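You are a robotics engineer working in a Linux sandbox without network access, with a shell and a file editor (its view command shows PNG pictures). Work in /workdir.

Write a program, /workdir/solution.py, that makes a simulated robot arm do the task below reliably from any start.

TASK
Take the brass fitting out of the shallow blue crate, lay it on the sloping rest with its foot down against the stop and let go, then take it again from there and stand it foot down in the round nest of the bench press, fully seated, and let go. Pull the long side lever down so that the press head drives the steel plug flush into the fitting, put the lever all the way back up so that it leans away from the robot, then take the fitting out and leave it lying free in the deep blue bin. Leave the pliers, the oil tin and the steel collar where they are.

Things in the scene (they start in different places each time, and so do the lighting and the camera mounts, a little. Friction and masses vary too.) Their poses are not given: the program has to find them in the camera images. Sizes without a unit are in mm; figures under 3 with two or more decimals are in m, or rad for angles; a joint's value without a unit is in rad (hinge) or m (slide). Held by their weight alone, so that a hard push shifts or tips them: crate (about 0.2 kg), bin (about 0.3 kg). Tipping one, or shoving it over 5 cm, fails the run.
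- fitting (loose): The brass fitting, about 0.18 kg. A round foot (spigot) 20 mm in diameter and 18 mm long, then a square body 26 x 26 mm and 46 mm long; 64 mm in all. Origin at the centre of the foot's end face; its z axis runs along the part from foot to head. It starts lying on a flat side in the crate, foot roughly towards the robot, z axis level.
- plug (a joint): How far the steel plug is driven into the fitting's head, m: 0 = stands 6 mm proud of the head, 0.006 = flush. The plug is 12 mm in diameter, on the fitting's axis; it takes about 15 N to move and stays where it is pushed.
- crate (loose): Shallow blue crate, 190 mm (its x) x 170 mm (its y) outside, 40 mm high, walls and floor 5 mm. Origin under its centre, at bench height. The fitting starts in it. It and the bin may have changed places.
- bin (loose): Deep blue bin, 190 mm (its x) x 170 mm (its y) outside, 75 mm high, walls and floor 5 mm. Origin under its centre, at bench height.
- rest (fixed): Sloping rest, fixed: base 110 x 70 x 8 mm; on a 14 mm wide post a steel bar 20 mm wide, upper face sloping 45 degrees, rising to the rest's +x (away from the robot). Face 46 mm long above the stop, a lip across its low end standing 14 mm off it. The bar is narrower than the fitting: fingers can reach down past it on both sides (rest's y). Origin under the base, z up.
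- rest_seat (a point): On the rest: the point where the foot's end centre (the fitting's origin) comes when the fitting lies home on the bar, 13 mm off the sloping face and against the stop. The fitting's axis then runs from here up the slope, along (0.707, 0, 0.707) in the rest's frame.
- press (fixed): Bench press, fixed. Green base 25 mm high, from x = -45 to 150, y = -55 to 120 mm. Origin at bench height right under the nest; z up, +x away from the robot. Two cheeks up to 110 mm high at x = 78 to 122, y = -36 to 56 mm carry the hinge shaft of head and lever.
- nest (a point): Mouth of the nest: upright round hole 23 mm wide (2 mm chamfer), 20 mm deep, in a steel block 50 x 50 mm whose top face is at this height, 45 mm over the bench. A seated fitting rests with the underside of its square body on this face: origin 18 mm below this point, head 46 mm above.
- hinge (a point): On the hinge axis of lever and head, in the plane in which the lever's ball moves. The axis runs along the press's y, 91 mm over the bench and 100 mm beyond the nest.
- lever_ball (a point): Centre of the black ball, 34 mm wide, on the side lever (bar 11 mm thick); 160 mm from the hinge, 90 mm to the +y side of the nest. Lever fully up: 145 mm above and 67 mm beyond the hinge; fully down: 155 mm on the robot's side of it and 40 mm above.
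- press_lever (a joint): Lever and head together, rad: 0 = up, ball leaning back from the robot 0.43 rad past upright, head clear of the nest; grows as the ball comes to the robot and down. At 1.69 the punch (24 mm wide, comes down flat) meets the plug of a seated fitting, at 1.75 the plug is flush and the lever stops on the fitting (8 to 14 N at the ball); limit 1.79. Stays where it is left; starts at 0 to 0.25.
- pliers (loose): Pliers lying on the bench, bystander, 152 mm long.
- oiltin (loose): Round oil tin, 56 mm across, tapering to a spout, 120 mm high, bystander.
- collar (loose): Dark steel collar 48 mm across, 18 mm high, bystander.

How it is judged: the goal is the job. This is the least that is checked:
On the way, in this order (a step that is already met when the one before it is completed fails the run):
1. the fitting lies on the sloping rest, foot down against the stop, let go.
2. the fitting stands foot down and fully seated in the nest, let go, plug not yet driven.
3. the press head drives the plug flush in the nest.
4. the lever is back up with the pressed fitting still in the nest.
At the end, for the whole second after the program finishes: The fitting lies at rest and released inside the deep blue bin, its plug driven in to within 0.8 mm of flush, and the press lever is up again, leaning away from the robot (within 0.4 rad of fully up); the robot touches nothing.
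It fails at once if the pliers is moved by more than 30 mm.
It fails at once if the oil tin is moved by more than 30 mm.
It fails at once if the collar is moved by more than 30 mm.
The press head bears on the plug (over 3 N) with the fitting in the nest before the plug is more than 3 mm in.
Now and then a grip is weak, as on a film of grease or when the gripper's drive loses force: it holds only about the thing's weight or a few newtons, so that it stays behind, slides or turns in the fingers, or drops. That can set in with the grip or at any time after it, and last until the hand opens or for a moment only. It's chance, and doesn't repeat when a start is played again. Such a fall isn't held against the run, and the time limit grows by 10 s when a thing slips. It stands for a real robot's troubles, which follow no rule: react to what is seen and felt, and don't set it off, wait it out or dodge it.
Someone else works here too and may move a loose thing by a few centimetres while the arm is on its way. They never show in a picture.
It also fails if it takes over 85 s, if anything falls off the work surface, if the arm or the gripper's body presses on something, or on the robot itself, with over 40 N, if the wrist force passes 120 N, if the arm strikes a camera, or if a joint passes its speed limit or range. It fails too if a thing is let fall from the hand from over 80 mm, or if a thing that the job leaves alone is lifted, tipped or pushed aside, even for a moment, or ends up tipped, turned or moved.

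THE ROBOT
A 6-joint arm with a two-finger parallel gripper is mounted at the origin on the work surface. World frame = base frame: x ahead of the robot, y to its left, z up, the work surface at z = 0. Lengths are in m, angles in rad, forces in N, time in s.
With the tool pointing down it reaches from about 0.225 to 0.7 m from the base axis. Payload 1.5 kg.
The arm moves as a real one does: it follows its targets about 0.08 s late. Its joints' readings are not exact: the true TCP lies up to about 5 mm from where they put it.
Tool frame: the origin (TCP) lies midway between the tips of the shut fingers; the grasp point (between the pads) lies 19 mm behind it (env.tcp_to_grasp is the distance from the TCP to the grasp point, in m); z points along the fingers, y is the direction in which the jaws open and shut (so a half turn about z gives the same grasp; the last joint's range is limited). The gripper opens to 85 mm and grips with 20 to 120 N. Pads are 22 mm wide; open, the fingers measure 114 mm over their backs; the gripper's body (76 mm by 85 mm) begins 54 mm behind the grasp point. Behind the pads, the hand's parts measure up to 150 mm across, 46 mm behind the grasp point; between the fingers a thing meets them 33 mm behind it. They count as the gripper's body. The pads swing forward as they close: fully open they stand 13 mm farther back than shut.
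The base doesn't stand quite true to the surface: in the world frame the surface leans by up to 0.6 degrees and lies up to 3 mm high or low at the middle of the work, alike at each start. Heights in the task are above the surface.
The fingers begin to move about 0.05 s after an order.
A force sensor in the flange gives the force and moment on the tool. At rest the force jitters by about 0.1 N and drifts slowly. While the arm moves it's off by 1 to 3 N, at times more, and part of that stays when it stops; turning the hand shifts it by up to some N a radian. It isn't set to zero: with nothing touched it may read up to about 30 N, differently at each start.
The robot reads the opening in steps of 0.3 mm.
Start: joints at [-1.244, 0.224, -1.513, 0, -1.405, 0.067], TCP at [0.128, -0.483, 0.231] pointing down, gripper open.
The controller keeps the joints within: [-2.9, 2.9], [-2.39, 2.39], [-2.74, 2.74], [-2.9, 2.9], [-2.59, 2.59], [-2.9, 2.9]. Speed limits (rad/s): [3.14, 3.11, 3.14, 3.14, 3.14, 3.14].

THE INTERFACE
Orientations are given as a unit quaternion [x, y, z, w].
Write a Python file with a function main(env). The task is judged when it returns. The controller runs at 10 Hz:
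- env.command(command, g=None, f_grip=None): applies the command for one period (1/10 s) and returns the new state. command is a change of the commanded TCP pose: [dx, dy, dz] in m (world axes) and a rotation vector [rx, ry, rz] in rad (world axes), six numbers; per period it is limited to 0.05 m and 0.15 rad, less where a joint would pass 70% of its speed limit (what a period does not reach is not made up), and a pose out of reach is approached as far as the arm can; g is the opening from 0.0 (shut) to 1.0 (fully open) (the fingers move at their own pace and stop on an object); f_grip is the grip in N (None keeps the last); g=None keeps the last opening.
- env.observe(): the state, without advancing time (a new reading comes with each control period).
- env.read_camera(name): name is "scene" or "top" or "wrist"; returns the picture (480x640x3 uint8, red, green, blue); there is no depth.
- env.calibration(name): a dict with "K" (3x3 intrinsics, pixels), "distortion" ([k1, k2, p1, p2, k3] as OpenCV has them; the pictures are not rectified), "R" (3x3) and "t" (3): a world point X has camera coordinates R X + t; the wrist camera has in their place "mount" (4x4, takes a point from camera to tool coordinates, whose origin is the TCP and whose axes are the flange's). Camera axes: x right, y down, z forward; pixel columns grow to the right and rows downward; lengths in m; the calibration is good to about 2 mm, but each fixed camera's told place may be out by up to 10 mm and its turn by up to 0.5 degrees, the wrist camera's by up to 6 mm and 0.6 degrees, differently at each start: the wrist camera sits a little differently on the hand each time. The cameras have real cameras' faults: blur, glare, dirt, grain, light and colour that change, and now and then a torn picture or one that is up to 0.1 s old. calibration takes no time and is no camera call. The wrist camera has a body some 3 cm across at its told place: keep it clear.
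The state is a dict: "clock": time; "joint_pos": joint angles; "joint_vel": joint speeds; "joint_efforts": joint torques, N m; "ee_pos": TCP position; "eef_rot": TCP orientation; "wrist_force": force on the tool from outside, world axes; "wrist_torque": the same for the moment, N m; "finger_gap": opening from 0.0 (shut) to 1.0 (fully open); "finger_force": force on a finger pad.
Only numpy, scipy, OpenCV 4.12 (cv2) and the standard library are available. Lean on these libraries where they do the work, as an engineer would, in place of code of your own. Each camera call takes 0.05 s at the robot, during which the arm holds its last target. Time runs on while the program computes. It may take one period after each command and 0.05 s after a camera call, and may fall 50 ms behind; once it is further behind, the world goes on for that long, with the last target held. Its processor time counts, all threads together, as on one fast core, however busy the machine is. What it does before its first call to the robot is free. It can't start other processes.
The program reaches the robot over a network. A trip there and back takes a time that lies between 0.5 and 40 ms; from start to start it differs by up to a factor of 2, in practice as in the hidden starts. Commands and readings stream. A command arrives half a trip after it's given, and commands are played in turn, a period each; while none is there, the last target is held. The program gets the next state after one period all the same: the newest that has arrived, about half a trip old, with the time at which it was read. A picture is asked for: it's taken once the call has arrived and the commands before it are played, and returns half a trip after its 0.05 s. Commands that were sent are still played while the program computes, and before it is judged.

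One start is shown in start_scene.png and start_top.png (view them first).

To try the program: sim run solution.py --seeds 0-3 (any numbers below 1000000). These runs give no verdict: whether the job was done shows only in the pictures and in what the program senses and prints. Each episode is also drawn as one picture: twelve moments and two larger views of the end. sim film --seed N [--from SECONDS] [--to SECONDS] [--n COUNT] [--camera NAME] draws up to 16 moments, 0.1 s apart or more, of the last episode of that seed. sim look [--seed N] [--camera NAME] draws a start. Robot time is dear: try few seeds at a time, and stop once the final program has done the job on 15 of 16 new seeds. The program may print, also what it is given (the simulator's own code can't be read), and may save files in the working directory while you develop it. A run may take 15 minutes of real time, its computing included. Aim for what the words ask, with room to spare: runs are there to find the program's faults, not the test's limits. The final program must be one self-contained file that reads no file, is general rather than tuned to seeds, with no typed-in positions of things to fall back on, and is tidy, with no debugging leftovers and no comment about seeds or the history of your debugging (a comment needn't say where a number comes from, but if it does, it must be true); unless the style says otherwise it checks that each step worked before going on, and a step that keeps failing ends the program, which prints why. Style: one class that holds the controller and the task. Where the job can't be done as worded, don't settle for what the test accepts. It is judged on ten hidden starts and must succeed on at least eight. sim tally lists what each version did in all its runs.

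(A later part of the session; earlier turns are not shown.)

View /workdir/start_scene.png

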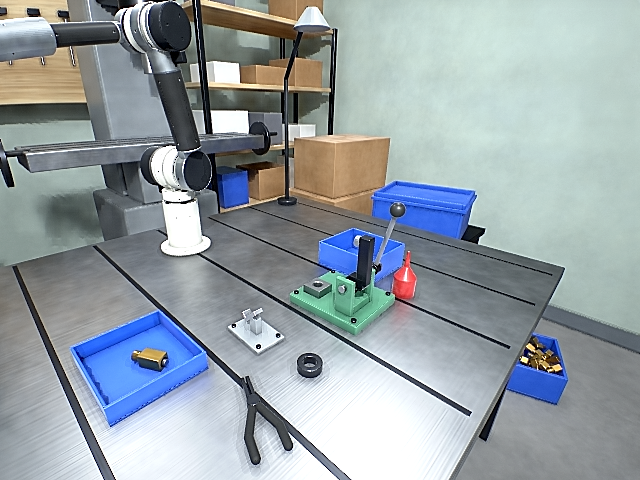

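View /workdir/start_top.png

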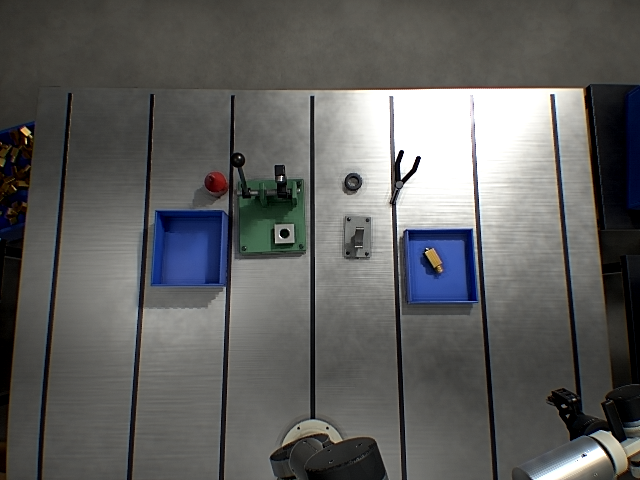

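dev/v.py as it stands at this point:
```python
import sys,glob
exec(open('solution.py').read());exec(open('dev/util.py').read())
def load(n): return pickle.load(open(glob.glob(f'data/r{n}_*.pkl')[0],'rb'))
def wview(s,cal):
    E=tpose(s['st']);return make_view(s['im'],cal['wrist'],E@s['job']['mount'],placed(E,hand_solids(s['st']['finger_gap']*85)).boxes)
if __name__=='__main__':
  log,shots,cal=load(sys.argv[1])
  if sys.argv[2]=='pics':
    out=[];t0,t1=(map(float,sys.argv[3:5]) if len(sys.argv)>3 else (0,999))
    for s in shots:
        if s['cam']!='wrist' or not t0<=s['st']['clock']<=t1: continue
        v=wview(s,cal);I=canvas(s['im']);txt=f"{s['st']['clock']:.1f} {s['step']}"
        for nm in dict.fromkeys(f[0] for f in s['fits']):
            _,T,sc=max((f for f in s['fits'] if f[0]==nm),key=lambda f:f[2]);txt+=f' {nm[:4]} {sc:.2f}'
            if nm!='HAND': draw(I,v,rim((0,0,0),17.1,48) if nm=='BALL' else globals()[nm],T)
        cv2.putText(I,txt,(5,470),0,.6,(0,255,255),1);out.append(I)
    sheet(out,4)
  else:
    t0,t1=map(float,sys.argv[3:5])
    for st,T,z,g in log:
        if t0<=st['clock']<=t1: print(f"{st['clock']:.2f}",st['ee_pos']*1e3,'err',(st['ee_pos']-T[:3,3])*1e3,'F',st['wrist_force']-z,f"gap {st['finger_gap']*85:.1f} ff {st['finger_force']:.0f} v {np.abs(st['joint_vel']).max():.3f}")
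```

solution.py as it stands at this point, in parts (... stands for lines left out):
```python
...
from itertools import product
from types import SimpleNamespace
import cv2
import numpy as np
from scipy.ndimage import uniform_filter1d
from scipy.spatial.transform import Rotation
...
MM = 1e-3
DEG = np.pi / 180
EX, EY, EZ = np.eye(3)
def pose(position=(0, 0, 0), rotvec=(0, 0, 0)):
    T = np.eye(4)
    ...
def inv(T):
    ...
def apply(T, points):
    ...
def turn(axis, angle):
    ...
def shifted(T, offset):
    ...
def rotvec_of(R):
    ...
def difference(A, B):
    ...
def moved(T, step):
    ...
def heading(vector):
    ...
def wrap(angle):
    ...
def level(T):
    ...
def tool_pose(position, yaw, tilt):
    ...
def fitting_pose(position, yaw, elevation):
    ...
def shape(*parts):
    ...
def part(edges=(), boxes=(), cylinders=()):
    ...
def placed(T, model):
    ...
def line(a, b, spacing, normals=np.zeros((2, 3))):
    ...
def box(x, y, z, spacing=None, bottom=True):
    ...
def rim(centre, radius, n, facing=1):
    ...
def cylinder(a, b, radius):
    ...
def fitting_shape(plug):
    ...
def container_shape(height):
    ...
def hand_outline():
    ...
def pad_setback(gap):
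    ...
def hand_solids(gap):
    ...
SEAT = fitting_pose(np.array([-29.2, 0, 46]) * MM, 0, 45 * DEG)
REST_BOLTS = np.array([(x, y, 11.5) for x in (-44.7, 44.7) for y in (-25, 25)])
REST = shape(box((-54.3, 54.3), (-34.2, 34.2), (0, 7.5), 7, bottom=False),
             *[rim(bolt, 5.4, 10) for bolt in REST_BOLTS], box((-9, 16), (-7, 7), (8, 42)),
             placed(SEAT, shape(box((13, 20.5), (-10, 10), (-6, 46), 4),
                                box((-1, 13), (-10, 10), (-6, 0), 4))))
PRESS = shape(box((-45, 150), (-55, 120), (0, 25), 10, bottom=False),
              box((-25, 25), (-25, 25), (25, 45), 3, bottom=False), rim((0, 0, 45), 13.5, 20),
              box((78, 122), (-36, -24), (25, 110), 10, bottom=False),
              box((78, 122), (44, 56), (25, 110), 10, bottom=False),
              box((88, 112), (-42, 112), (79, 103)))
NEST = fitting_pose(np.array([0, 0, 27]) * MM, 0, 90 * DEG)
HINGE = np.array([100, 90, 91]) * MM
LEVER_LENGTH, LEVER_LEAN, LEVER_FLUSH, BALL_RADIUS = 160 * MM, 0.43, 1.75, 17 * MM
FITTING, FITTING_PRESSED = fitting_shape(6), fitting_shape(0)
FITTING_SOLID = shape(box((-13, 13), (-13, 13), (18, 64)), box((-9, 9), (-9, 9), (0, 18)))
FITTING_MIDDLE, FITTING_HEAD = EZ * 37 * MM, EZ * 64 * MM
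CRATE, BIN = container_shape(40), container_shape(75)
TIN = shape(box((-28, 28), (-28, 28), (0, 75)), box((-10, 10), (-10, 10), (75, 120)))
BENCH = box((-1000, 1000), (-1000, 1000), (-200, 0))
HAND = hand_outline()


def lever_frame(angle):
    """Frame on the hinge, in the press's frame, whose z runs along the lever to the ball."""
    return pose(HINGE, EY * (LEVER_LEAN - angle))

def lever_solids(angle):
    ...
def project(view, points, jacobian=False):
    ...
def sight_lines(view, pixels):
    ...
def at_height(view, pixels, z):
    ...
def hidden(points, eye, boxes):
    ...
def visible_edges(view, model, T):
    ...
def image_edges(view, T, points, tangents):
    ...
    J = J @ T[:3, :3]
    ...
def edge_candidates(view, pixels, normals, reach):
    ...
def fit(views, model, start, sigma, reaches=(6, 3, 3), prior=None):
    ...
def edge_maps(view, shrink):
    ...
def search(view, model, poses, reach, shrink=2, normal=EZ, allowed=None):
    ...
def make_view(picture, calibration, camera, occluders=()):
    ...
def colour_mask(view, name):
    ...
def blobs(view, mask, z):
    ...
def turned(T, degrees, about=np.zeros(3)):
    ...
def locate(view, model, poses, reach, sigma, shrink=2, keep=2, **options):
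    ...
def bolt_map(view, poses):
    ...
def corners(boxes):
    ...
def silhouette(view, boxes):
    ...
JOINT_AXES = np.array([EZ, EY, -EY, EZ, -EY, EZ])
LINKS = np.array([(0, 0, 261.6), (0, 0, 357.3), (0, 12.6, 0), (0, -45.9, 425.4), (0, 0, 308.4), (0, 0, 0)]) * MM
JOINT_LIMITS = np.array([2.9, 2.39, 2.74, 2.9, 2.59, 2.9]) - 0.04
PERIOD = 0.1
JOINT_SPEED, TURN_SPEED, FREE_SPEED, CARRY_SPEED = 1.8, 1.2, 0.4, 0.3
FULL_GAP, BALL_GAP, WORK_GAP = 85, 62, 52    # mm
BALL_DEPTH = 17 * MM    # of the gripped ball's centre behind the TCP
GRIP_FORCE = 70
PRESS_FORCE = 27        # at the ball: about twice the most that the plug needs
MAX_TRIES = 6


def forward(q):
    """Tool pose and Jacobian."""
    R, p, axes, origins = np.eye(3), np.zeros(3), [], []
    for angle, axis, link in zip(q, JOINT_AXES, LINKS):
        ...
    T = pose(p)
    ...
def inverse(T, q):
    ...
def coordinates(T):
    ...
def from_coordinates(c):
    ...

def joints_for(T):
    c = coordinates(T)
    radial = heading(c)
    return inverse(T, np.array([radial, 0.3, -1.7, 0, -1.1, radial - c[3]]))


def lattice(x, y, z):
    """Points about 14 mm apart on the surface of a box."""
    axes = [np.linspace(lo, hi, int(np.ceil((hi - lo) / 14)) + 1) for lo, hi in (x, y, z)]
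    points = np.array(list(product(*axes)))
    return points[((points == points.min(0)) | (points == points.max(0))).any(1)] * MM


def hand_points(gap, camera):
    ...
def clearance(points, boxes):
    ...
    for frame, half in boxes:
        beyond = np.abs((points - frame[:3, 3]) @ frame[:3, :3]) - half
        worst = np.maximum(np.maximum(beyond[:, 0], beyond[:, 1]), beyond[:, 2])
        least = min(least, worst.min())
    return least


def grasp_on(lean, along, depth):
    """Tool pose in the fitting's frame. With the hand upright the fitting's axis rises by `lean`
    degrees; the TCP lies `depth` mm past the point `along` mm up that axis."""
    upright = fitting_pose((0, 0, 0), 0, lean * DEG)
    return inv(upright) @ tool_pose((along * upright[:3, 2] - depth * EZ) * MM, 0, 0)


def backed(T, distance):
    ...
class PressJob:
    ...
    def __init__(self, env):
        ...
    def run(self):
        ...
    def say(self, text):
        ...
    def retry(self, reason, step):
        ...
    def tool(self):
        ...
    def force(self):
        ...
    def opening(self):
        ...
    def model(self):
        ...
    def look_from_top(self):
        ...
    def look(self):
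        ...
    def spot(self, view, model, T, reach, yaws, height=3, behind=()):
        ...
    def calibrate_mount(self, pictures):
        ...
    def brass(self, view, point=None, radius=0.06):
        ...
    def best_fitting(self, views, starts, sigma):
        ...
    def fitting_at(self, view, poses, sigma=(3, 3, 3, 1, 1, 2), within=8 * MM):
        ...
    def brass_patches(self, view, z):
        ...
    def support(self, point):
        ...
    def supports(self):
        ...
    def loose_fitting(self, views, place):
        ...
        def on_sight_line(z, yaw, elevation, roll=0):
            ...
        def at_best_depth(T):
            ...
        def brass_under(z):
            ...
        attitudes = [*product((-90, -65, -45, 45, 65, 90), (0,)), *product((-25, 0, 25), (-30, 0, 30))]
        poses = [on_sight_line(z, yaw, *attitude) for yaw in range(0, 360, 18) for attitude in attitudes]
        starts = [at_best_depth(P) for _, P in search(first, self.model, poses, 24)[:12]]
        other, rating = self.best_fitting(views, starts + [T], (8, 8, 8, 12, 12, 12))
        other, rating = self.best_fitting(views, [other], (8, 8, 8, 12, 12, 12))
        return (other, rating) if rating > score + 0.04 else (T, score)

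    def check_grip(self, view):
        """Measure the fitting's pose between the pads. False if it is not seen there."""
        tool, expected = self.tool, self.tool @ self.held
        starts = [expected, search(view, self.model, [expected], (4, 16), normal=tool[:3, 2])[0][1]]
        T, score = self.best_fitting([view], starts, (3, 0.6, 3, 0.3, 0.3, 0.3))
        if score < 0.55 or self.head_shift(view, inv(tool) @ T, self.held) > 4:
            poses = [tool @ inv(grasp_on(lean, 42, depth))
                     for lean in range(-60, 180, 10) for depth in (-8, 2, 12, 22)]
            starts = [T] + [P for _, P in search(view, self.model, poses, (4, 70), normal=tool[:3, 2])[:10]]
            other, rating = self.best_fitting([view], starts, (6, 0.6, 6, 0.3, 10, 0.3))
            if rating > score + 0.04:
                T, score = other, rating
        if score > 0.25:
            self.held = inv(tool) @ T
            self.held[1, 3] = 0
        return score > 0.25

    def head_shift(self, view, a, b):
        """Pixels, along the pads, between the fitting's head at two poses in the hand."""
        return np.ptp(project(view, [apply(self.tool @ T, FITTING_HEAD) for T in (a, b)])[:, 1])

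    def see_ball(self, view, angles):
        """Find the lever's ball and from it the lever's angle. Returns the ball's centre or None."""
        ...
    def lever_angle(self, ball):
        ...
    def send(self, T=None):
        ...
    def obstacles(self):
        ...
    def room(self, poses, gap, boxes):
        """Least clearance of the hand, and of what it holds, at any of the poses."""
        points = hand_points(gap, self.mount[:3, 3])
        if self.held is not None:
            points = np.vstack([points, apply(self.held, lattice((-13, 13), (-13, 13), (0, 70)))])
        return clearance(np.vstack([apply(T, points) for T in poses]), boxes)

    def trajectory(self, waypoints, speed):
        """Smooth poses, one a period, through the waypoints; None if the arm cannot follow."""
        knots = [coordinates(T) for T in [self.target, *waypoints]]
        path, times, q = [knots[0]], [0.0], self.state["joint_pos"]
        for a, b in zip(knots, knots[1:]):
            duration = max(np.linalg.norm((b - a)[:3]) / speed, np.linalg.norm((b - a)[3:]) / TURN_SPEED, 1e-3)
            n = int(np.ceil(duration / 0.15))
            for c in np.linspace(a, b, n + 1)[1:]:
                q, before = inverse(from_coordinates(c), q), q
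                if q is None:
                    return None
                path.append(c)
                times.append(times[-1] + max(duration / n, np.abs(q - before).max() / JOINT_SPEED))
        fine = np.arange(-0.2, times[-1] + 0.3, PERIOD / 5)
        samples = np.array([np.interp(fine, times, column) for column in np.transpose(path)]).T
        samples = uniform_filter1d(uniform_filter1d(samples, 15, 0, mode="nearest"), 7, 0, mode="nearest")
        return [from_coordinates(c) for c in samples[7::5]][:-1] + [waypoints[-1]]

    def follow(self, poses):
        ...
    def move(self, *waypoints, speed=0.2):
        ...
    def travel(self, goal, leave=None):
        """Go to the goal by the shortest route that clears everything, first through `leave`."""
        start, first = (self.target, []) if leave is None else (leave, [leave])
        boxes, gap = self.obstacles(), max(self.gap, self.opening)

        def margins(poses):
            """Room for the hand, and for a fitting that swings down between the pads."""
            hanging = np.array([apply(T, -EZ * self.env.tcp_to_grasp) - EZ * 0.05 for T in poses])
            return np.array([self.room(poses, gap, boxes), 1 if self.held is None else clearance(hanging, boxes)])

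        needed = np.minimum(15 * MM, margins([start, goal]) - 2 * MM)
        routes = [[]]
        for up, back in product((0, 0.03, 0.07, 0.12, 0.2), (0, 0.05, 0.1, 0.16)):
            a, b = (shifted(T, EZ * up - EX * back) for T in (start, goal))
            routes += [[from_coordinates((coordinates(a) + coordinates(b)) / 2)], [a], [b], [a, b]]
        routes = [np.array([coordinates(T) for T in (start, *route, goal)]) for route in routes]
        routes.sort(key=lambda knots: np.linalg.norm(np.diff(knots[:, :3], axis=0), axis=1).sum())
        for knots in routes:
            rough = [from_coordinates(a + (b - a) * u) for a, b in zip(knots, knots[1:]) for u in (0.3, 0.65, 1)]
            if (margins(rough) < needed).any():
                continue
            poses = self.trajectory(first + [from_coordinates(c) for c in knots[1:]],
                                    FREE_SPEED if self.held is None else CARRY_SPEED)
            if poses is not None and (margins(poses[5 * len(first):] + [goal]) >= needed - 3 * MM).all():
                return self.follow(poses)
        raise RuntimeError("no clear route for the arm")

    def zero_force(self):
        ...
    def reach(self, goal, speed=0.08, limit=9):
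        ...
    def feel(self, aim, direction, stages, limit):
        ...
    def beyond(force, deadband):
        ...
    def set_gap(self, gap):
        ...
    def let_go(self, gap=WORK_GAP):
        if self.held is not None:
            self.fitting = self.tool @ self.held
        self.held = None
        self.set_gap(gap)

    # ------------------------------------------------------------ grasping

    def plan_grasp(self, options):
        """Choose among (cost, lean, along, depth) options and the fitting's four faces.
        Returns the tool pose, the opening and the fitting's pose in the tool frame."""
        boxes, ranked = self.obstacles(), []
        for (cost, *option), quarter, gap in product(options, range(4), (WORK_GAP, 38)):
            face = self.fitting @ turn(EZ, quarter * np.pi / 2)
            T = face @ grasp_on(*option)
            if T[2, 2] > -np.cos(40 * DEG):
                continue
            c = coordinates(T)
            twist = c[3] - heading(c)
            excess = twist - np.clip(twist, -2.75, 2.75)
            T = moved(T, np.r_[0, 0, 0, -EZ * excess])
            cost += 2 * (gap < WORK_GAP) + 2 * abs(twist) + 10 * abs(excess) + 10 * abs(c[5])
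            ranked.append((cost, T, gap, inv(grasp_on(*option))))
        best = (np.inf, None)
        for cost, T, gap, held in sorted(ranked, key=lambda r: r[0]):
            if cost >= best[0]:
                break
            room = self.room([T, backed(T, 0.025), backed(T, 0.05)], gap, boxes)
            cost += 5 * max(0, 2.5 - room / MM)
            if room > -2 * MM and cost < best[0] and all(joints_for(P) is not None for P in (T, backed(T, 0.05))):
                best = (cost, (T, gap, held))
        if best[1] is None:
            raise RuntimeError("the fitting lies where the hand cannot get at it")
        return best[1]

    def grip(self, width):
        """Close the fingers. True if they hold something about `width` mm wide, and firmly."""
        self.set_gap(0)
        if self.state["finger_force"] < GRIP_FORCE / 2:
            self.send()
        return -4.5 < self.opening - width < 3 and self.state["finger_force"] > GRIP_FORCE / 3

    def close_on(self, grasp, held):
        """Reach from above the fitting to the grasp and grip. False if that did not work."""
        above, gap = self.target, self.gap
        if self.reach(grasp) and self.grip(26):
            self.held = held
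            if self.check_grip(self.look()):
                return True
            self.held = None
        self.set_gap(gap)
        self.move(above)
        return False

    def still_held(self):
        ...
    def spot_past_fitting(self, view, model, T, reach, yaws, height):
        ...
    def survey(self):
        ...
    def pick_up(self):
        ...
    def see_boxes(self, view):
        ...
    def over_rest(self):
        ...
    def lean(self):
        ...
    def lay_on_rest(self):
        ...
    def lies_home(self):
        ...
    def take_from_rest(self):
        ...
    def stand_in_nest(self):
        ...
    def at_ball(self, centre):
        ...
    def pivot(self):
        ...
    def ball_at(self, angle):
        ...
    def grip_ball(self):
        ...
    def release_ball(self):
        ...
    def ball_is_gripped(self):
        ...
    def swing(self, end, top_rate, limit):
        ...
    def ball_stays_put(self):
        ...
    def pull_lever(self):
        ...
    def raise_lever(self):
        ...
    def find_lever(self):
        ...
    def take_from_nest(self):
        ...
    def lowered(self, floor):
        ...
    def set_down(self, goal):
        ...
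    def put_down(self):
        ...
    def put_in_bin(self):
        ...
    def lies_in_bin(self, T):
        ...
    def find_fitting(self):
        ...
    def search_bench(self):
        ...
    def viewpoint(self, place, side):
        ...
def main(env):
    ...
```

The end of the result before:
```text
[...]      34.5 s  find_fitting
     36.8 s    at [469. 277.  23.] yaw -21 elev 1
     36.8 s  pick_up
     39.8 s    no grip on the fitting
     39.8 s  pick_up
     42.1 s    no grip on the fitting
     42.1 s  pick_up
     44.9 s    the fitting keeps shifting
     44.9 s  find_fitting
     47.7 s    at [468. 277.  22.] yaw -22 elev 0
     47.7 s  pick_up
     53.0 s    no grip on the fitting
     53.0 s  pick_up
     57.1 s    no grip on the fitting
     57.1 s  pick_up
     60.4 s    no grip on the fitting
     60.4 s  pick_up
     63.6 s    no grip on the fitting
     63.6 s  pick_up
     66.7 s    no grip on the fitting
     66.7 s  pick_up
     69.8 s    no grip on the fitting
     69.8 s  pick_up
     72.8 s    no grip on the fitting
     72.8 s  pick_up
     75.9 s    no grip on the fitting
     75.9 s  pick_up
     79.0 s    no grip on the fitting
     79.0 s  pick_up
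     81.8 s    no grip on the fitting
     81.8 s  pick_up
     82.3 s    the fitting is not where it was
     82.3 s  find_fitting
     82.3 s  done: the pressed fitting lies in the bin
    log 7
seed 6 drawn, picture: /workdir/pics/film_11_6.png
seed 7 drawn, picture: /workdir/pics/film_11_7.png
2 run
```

```bash
cd /workdir; python3 dev/v.py 6 pics 3 99; cp m.png m2.png; python3 dev/v.py 7 pics 18 58;  python3 dev/v.py 7 log 20 22.2 | cut -c1-110; python3 dev/v.py 7 log 38 39.9 | cut -c1-110
```

View /workdir/m2.png

View /workdir/m.png

```text
20.00 [ 560.51 -173.58   70.86] err [ 1.43 -5.98 10.12] F [-7.04  3.65 53.34] gap 51.9 ff 26 v 0.143
20.10 [ 560.37 -173.57   70.95] err [ 1.29 -5.97 10.2 ] F [-6.88  2.32 48.31] gap 51.9 ff 24 v 0.006
20.42 [ 560.2  -173.53   71.11] err [-1.06 -5.39 10.48] F [-6.64  1.37 41.25] gap 51.9 ff 20 v 0.137
20.52 [ 562.06 -173.88   71.48] err [-5.53 -4.17 11.19] F [-6.81  3.57 36.67] gap 51.9 ff 18 v 0.601
20.62 [ 569.01 -175.64   71.89] err [-8.24 -3.53 12.1 ] F [-5.34  2.86 35.56] gap 51.9 ff 18 v 1.139
20.72 [ 579.67 -177.59   72.01] err [-6.04 -3.38 12.67] F [-1.38  8.36 43.38] gap 51.9 ff 21 v 1.303
20.82 [ 589.67 -178.14   71.12] err [-0.23 -2.89 12.  ] F [ 6.33  7.79 49.89] gap 51.9 ff 24 v 0.880
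20.92 [ 594.04 -179.07   69.83] err [ 3.38 -3.64 10.75] F [ 8.57  6.33 48.09] gap 51.9 ff 23 v 0.268
21.02 [ 594.24 -179.15   69.1 ] err [ 3.57 -3.71 10.02] F [ 7.45  4.64 38.95] gap 51.9 ff 19 v 0.006
21.32 [ 594.2  -179.39   69.14] err [ 4.01 -4.1  11.24] F [ 0.18 -5.42  4.22] gap 47.3 ff 17 v 0.024
21.43 [ 593.35 -178.95   68.15] err [ 4.58 -4.09 13.68] F [ 0.62 -1.47 -4.01] gap 38.1 ff 13 v 0.105
21.52 [ 590.61 -178.29   60.38] err [ 4.23 -4.15 11.73] F [ -3.75  -4.19 -29.77] gap 38.1 ff 1 v 0.264
21.62 [ 587.16 -177.4    54.15] err [-3.45  0.89 -6.23] F [ -4.72  -3.17 -34.64] gap 38.1 ff 0 v 0.025
21.73 [ 590.31 -178.2    58.84] err [-0.3   0.09 -1.54] F [ -4.73  -4.37 -33.56] gap 38.1 ff 0 v 0.121
21.82 [ 590.88 -178.31   60.3 ] err [ 0.25 -0.78  0.27] F [ -5.11  -2.99 -34.45] gap 38.1 ff 0 v 0.004
21.93 [ 590.6  -178.29   60.89] err [-0.05 -1.72  1.29] F [ -4.71  -3.5  -33.96] gap 38.1 ff 0 v 0.037
22.02 [ 590.65 -178.29   61.32] err [-0.01 -2.58  2.12] F [ -4.93  -3.07 -33.55] gap 38.1 ff 0 v 0.039
22.12 [ 590.38 -178.23   60.5 ] err [-0.29 -2.8   1.42] F [ -4.79  -3.62 -34.32] gap 38.1 ff 0 v 0.026
38.03 [484.92 271.28  71.  ] err [-0.14 -0.86  0.69] F [-0.78 -0.11 -0.45] gap 38.1 ff 0 v 0.011
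38.34 [484.91 272.46  71.47] err [-0.04  0.28  3.8 ] F [-1.33  0.23  0.07] gap 42.7 ff 0 v 0.138
38.44 [484.06 273.73  68.15] err [-0.62  1.45  7.3 ] F [-1.78  0.39  1.06] gap 51.9 ff 0 v 0.345
38.54 [484.1  273.74  60.93] err [-0.26  1.35  8.17] F [-0.41  0.85  0.44] gap 51.9 ff 0 v 0.426
38.64 [484.25 273.06  52.34] err [0.13 0.59 5.31] F [-0.06 -0.94  0.37] gap 51.9 ff 0 v 0.352
38.74 [484.25 272.2   46.16] err [ 0.18 -0.29  0.53] F [ 0.94 -0.86 -0.02] gap 51.9 ff 0 v 0.152
38.84 [483.89 271.96  44.95] err [-0.18 -0.53 -0.67] F [-0.32 -0.22  0.72] gap 51.9 ff 0 v 0.018
38.94 [483.73 272.1   45.01] err [ 0.13 -0.6   0.57] F [-0.24  0.22 -0.85] gap 51.9 ff 0 v 0.005
39.04 [483.7  272.21  45.03] err [ 1.46 -1.07  4.02] F [ 0.48  0.07 -0.47] gap 51.9 ff 0 v 0.008
39.14 [484.29 272.67  43.14] err [ 4.37 -1.61  7.94] F [0.6  0.8  0.69] gap 51.9 ff 0 v 0.161
39.24 [483.68 272.79  39.88] err [ 6.62 -2.73 11.87] F [ 8.82 -5.08 42.51] gap 51.9 ff 21 v 0.072
39.34 [483.76 272.94  39.42] err [ 0.09  0.15 -0.46] F [10.02 -7.11 45.83] gap 51.9 ff 23 v 0.016
39.44 [484.12 272.92  40.7 ] err [0.45 0.12 0.82] F [ 2.54 -3.68 20.96] gap 51.9 ff 11 v 0.010
39.54 [484.   272.88  40.82] err [ 0.22  0.16 -0.47] F [ 3.49 -2.53 17.49] gap 51.9 ff 9 v 0.018
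39.64 [483.75 272.89  41.57] err [-0.15  0.27 -1.64] F [ 1.92 -0.66  7.4 ] gap 51.9 ff 4 v 0.043
39.74 [483.22 272.78  42.67] err [-0.81  0.26 -2.31] F [ 0.47 -0.04  0.06] gap 51.9 ff 0 v 0.077
39.84 [482.87 272.75  44.53] err [-1.2   0.25 -1.08] F [-0.22  0.08 -1.02] gap 51.9 ff 0 v 0.042
```

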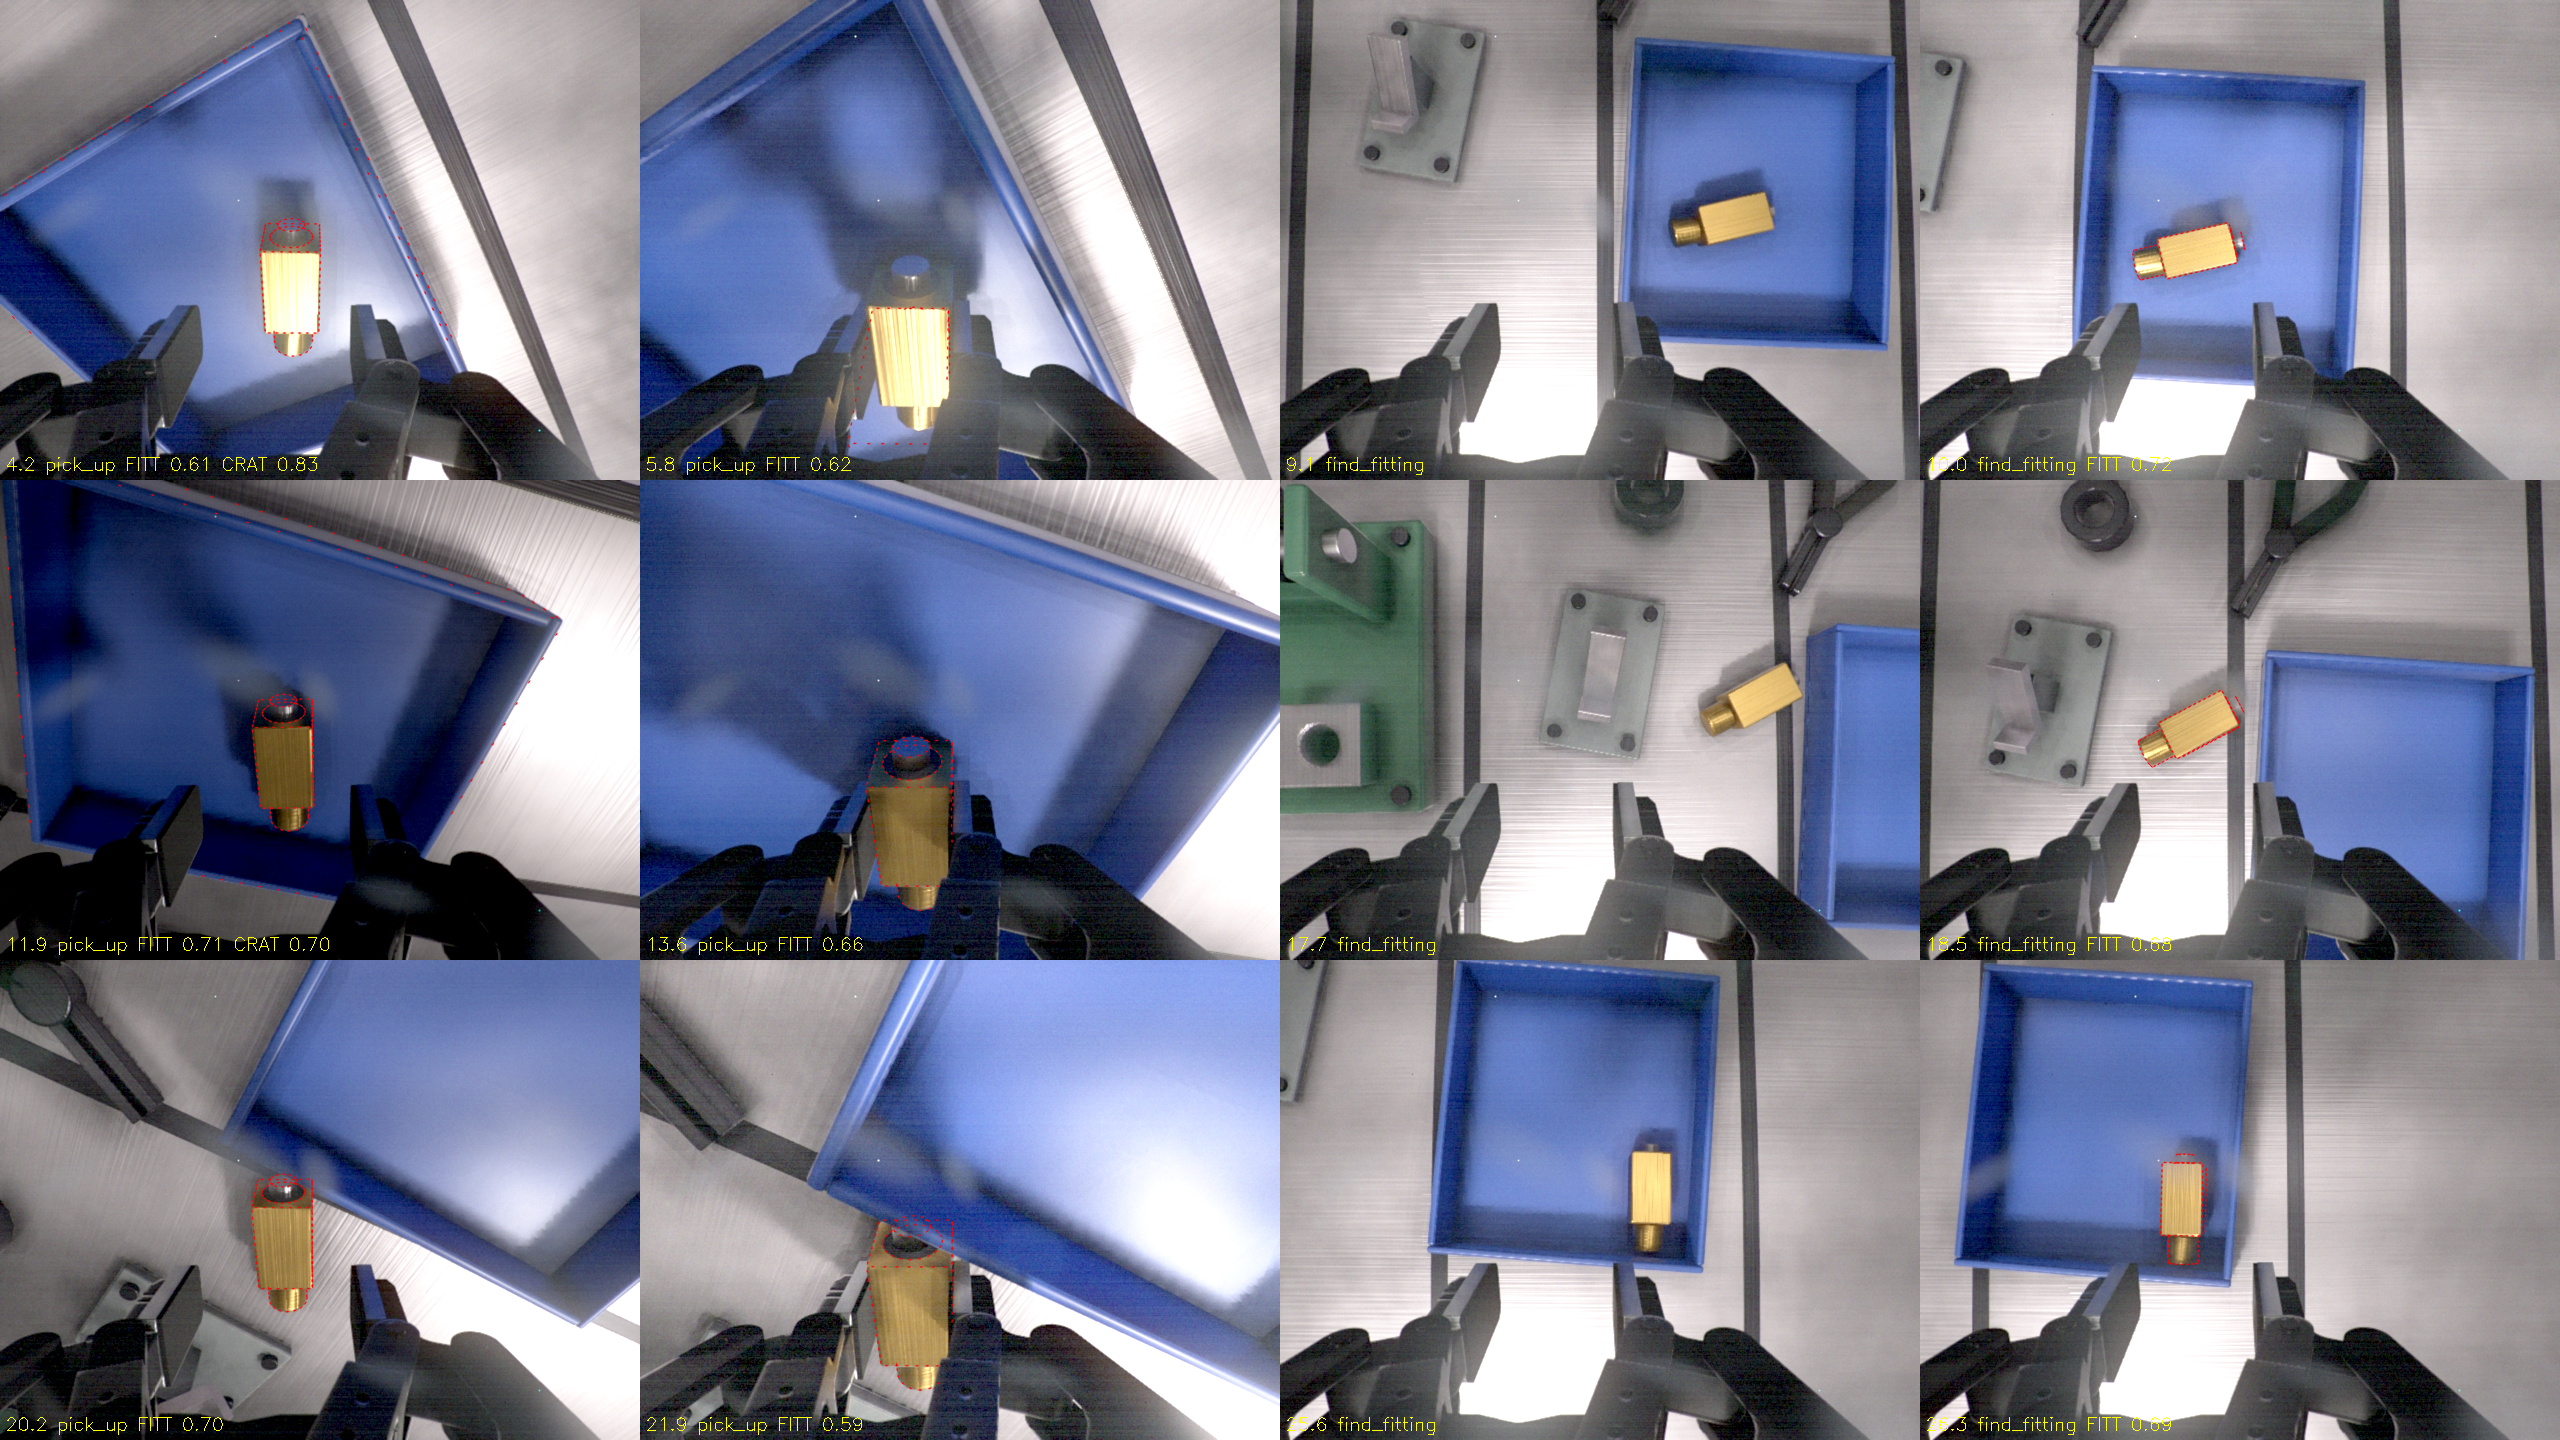

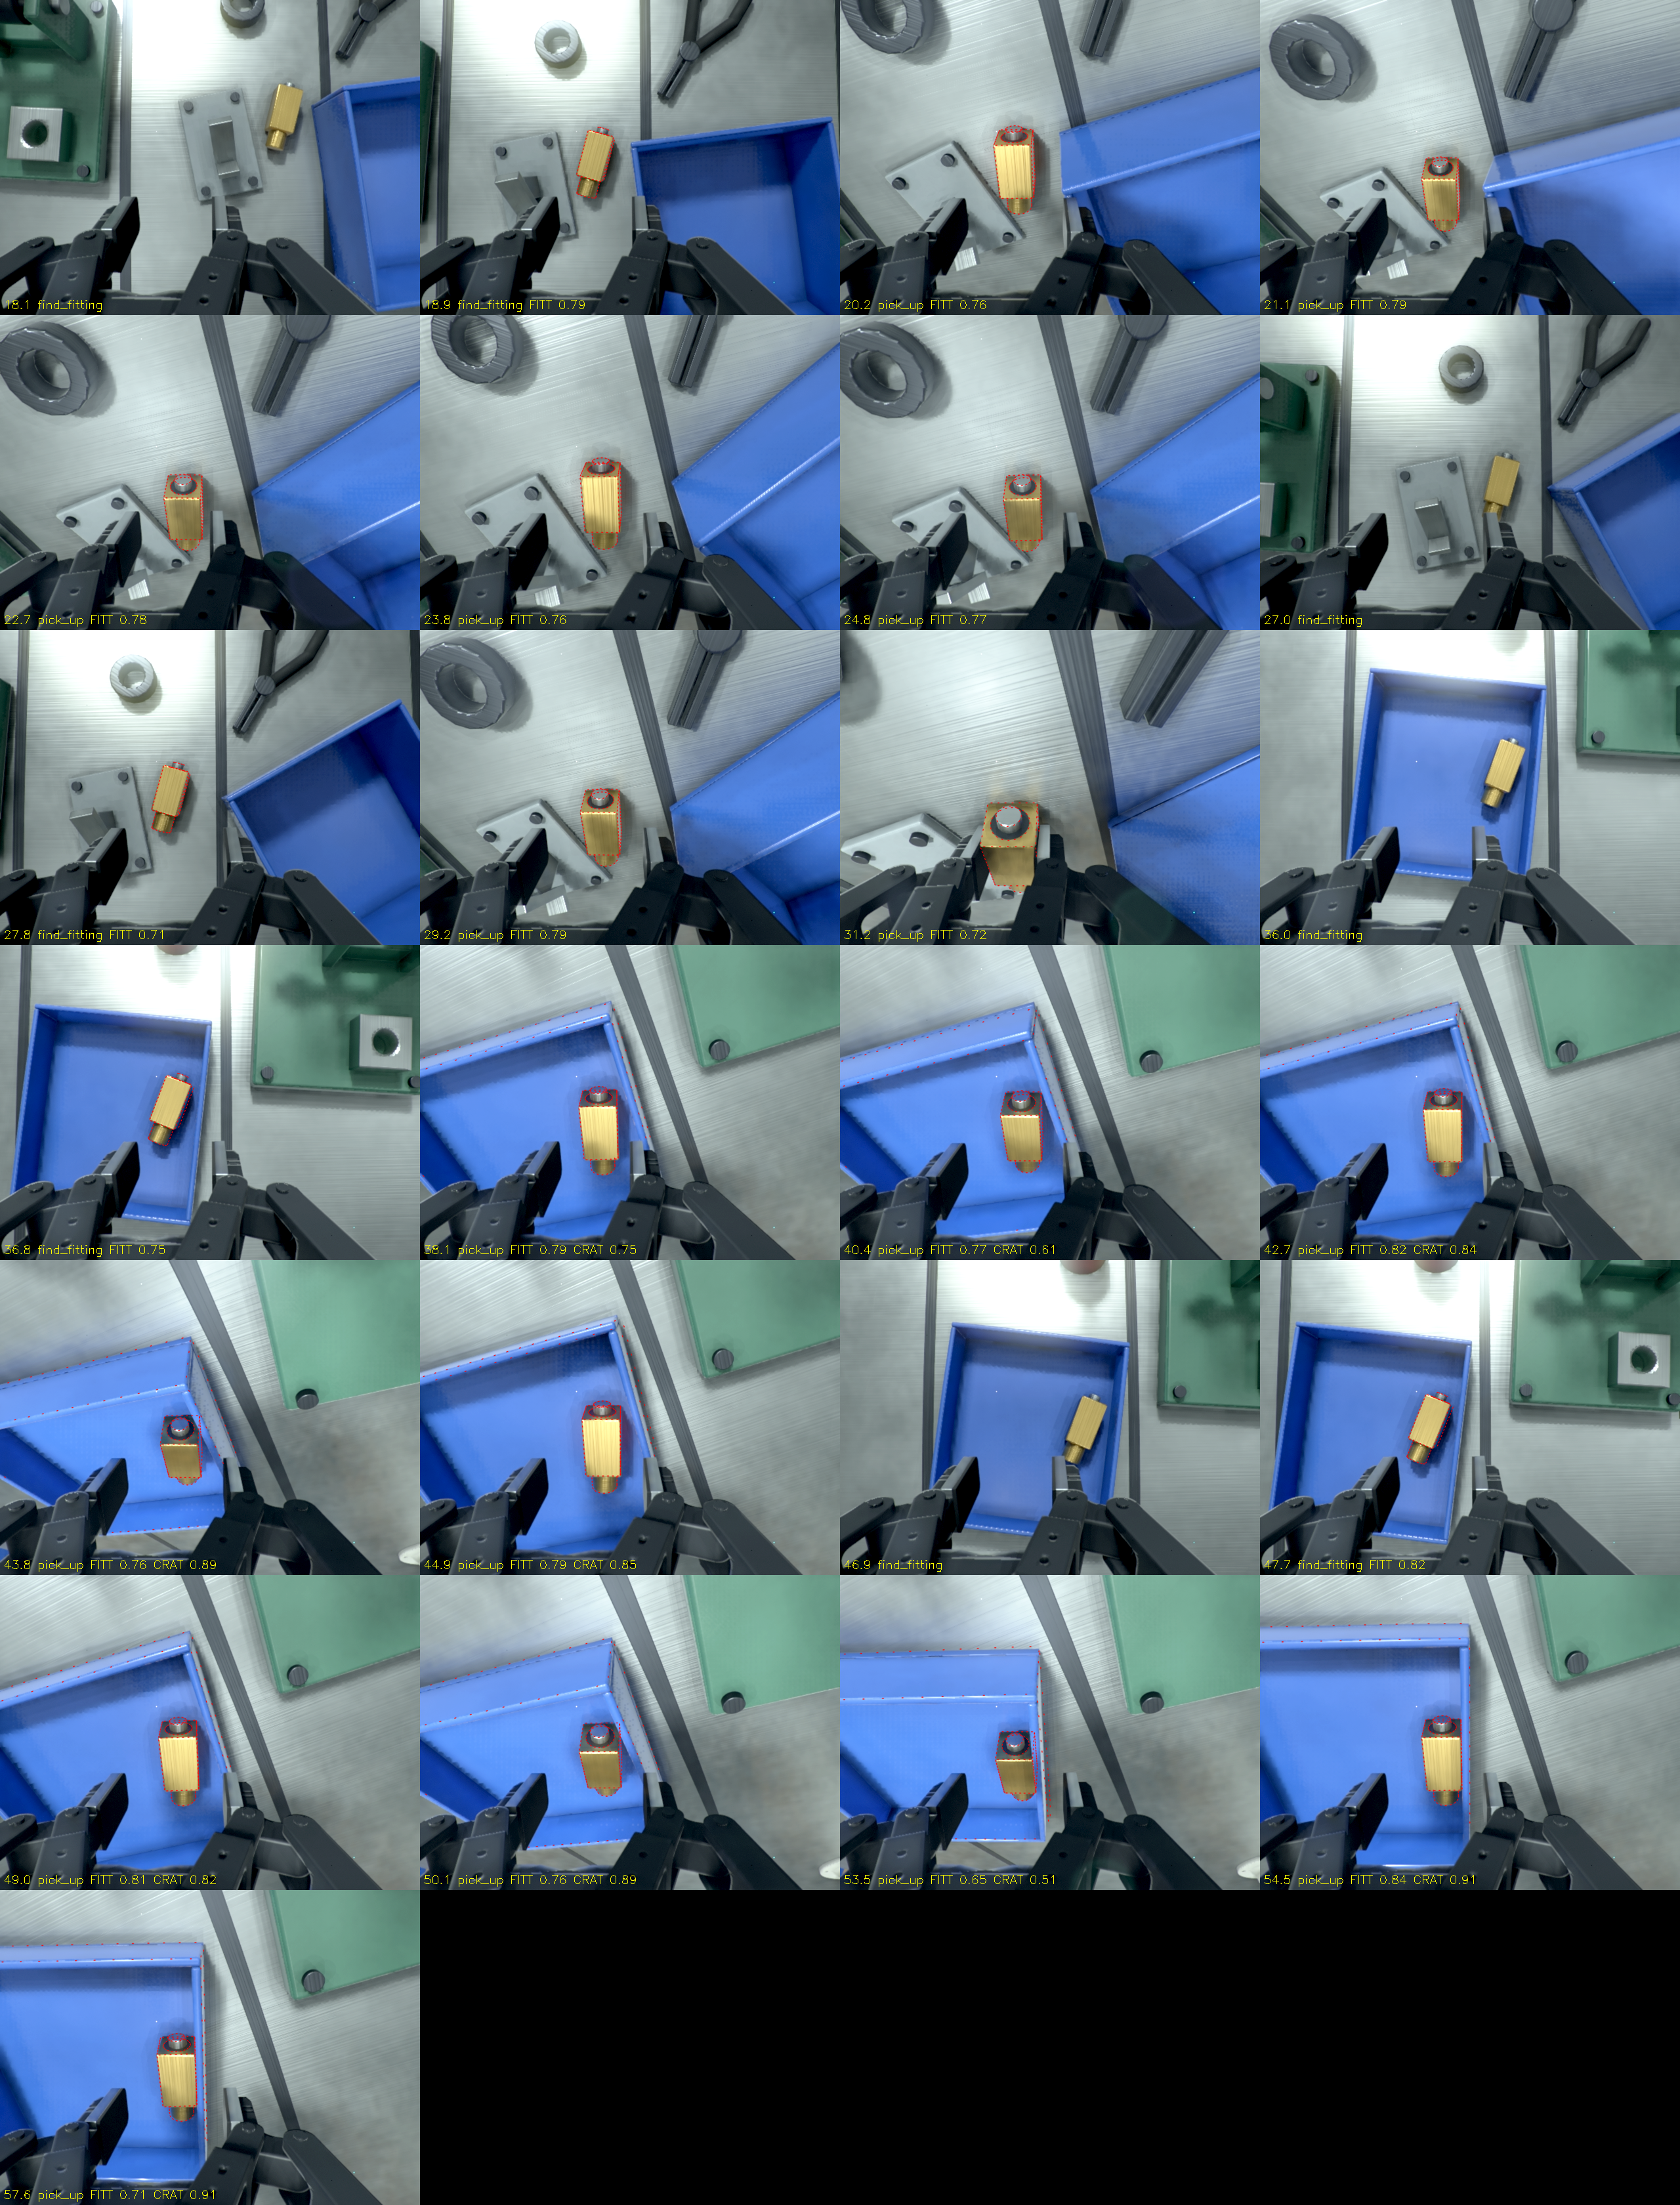

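```bash
cd /workdir; python3 - <<'E'
exec(open('dev/ed.py').read())
rep("def lattice","def grasp_on",'''def hand_body(gap, camera):
    """Boxes around the hand at an opening (mm) and around the wrist camera, in the tool frame."""
    tip, y, wide = -pad_setback(gap), gap / 2, 63 + gap / 7
    side = shape(box((-11, 11), (y, y + 8), (tip - 38, tip)), box((-8, 8), (y, y + 15), (tip - 38, tip - 8)),
                 box((-19, 19), (0, y + 22), (tip - 62, tip - 38)), box((-15, 15), (0, wide), (-100, -60)))
    return shape(side, placed(turn(EZ, np.pi), side), box((-38, 38), (-43, 43), (-200, -73)),
                 placed(camera, box((-17, 17), (-17, 17), (-25, 12))))


def clearance(poses, moving, fixed):
    """Least gap between boxes carried through the poses and fixed boxes, negative if they overlap
    (by separating axes)."""
    A = (np.array(poses)[:, None] @ np.array([frame for frame, _ in moving])).reshape(-1, 4, 4)
    a = np.tile([half for _, half in moving], (len(poses), 1))
    B, b = np.array([frame for frame, _ in fixed]), np.array([half for _, half in fixed])
    local = np.einsum("ijk,jkl->ijl", A[:, None, :3, 3] - B[:, :3, 3], B[:, :3, :3])
    i, j = np.nonzero((np.abs(local) - b).max(2) < np.linalg.norm(a, axis=1)[:, None] + FAR)
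    if not len(i):
        return FAR
    U, V = A[i, :3, :3].transpose(0, 2, 1), B[j, :3, :3].transpose(0, 2, 1)
    axes = np.concatenate([U, V, np.cross(U[:, :, None], V[:, None]).reshape(-1, 9, 3) + 1e-9], axis=1)
    axes /= np.linalg.norm(axes, axis=2, keepdims=True)
    gaps = (np.abs(axes @ (A[i, :3, 3] - B[j, :3, 3])[:, :, None])
            - np.abs(axes @ A[i, :3, :3]) @ a[i, :, None] - np.abs(axes @ B[j, :3, :3]) @ b[j, :, None])
    return min(FAR, gaps.max(1).min())


''')
sub("MAX_TRIES = 6","FAR = 25 * MM           # clearances are not measured beyond this\nMAX_TRIES = 6")
rep("        points = hand_points(gap","    def trajectory",'''        moving = hand_body(gap, self.mount).boxes
        if self.held is not None:
            moving += placed(self.held, FITTING_SOLID).boxes
        return clearance(poses, moving, boxes)

''')
rep("            hanging = np.array","        needed = np.min",'''            if self.held is None:
                return np.array([self.room(poses, gap, boxes), FAR])
            grips = [pose(backed(T, self.env.tcp_to_grasp)[:3, 3]) for T in poses]
            return np.array([self.room(poses, gap, boxes), clearance(grips, HANGING.boxes, boxes)])

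''')
sub("HAND = hand_outline()","HANGING = box((-10, 10), (-10, 10), (-50, 0))\nHAND = hand_outline()")
rep("    def plan_grasp","    def grip(self",'''    def plan_grasp(self, options):
        """Choose among (cost, lean, along, depth) options, the fitting's four faces and ways to
        squeeze in beside a wall. Returns the tool pose, the opening and the fitting's pose in the
        tool frame, or None if the hand has no room."""
        boxes, ranked = self.obstacles(), []
        for (cost, *option), quarter in product(options, range(4)):
            grasp = grasp_on(*option)
            T = self.fitting @ turn(EZ, quarter * np.pi / 2) @ grasp
            if T[2, 2] > -np.cos(40 * DEG):
                continue
            c = coordinates(T)
            twist = c[3] - heading(c)
            excess = twist - np.clip(twist, -2.75, 2.75)
            T = moved(T, np.r_[0, 0, 0, -EZ * excess])
            cost += abs(twist) + 10 * abs(excess) + 10 * abs(c[5])
            if np.linalg.norm(difference(self.target, backed(T, 0.055)) * [1, 1, 1, 0.2, 0.2, 0.2]) < 0.01:
                cost -= 6
            for extra, gap, aside in ((0, WORK_GAP, 0), (2, 38, 0), (5, 38, 3.5), (5, 38, -3.5)):
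                ranked.append((cost + extra, T @ pose(EY * aside * MM), gap, inv(grasp)))
        least, best = np.inf, None
        for cost, T, gap, held in sorted(ranked, key=lambda r: r[0]):
            if cost >= least:
                break
            room = self.room([T, backed(T, 0.027), backed(T, 0.055)], gap, boxes)
            cost += 4 * max(0, 3 - room / MM)
            if room > 0 and cost < least and all(joints_for(P) is not None for P in (T, backed(T, 0.055))):
                least, best = cost, (T, gap, held)
        return best

''')
rep("    def check_grip","    def head_shift",'''    def check_grip(self, view, anywhere=True):
        """Measure the fitting's pose between the pads: where it was or, if need be, `anywhere`
        it may have slid or turned to. False if it is not seen there."""
        tool, expected = self.tool, self.tool @ self.held
        starts = [expected, search(view, self.model, [expected], (4, 16), normal=tool[:3, 2])[0][1]]
        T, score = self.best_fitting([view], starts, (3, 0.6, 3, 0.3, 0.3, 0.3))
        if anywhere and (score < 0.5 or self.head_shift(view, inv(tool) @ T, self.held) > 4):
            poses = [tool @ inv(grasp_on(self.lean() / DEG + angle, 42, depth))
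                     for angle in range(-32, 113, 8) for depth in (-8, 2, 12, 22)]
            starts = [T] + [P for _, P in search(view, self.model, poses, (4, 70), normal=tool[:3, 2])[:10]]
            other, rating = self.best_fitting([view], starts, (6, 0.6, 6, 0.3, 10, 0.3))
            if rating > score + 0.06:
                T, score = other, rating
        if score > 0.25:
            self.held = inv(tool) @ T
            self.held[1, 3] = 0
        return score > 0.25

''')
sub("if self.check_grip(self.look()):","if self.check_grip(self.look(), anywhere=False):")
save()
E
cat > dev/t8.py <<'E'
__name__='x';exec(open('dev/v.py').read())
for n in map(int,sys.argv[1:]):
  log,shots,cal=load(n);j=PressJob.__new__(PressJob)
  for s in shots:
    if s['cam']=='wrist' and s['job']['held'] is not None and s['st']['finger_gap']>.1:
        vars(j).update(s['job']);j.state=s['st'];v=wview(s,cal);tool=j.tool;e=tool@j.held;l0=j.lean()/DEG
        T,sc=j.best_fitting([v],[e,search(v,j.model,[e],(4,16),normal=tool[:3,2])[0][1]],(3,.6,3,.3,.3,.3));raw=fit([v],j.model,T,(3,.6,3,.3,.3,.3),(3,))[1]
        poses=[tool@inv(grasp_on(l,42,d)) for l in range(-24,130,8) for d in(-8,2,12,22)]
        O,r=j.best_fitting([v],[P for _,P in search(v,j.model,poses,(4,70),normal=tool[:3,2])[:10]],(6,.6,6,.3,10,.3));h=j.held;j.held=inv(tool)@O
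        print(n,s['step'],f'lean {l0:.0f} local {sc:.2f} raw {raw:.2f} shift {j.head_shift(v,inv(tool)@T,h):.1f} | global {r:.2f} lean {j.lean()/DEG:.0f}',(j.held[:3,3]-h[:3,3])*1e3)
E
python3 dev/t8.py 3 4 5 6 7
```

```text
3 pick_up lean 14 local 0.71 raw 0.72 shift 0.3 | global 0.72 lean 13 [ 0.65  0.48 -2.04]
3 lay_on_rest lean 14 local 0.67 raw 0.68 shift 0.3 | global 0.68 lean 14 [ 0.24  0.65 -0.59]
3 take_from_rest lean 63 local 0.80 raw 0.81 shift 1.0 | global 0.80 lean 64 [ 1.13  0.19 -0.86]
3 stand_in_nest lean 63 local 0.78 raw 0.78 shift 0.5 | global 0.79 lean 60 [-3.7  -0.09 -0.45]
3 take_from_nest lean 60 local 0.81 raw 0.81 shift 0.8 | global 0.81 lean 57 [-3.87 -0.09 -1.21]
3 put_in_bin lean 60 local 0.79 raw 0.79 shift 0.5 | global 0.80 lean 64 [4.95 0.37 0.1 ]
3 put_in_bin lean 60 local 0.84 raw 0.84 shift 0.4 | global 0.86 lean 64 [4.35 0.39 1.24]
4 pick_up lean 14 local 0.67 raw 0.68 shift 2.4 | global 0.69 lean 13 [ 1.55  0.67 -3.46]
4 lay_on_rest lean 14 local 0.67 raw 0.68 shift 0.1 | global 0.71 lean 12 [-1.39 -0.13  1.04]
4 take_from_rest lean 63 local 0.77 raw 0.77 shift 0.6 | global 0.78 lean -23 [-23.66   0.03 -62.39]
4 stand_in_nest lean 63 local 0.77 raw 0.77 shift 0.8 | global 0.78 lean 64 [1.13 0.27 0.14]
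4 take_from_nest lean 60 local 0.79 raw 0.79 shift 0.1 | global 0.81 lean 64 [4.66 0.19 1.65]
4 put_in_bin lean 60 local 0.76 raw 0.76 shift 0.3 | global 0.78 lean 56 [-2.97  0.01 -3.28]
4 put_in_bin lean 60 local 0.73 raw 0.73 shift 0.4 | global 0.81 lean -22 [-19.63   0.73 -64.16]
5 pick_up lean 14 local 0.70 raw 0.70 shift 0.7 | global 0.70 lean 14 [ 0.57  1.06 -0.61]
5 lay_on_rest lean 14 local 0.73 raw 0.73 shift 0.6 | global 0.76 lean 12 [-1.9   0.01  2.13]
5 take_from_rest lean 63 local 0.74 raw 0.74 shift 0.1 | global 0.74 lean 66 [3.05 0.29 0.78]
5 stand_in_nest lean 63 local 0.83 raw 0.83 shift 0.8 | global 0.83 lean 64 [ 1.14  0.32 -1.29]
5 take_from_nest lean 60 local 0.82 raw 0.82 shift 0.5 | global 0.81 lean 64 [3.31 0.31 2.09]
5 put_in_bin lean 60 local 0.81 raw 0.81 shift 0.1 | global 0.83 lean 56 [-3.35  0.27 -3.59]
5 put_in_bin lean 60 local 0.71 raw 0.71 shift 0.2 | global 0.74 lean 56 [-3.15  0.37 -3.6 ]
6 pick_up lean 14 local 0.44 raw 0.47 shift 2.1 | global 0.65 lean -25 [-17.94  -1.26 -15.86]
6 pick_up lean 14 local 0.66 raw 0.67 shift 1.3 | global 0.67 lean 14 [ 0.8   0.89 -0.75]
6 pick_up lean 14 local 0.59 raw 0.60 shift 1.7 | global 0.52 lean 11 [-4.95 -1.21  5.75]
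7 pick_up lean 14 local 0.66 raw 0.67 shift 1.2 | global 0.67 lean 14 [ 1.53  0.55 -3.38]
7 take_from_rest lean 63 local 0.79 raw 0.85 shift 2.0 | global 0.78 lean 63 [-0.65 -0.29  0.34]
7 pick_up lean 32 local 0.72 raw 0.72 shift 0.5 | global 0.72 lean 32 [ 1.27  0.88 -1.54]
```

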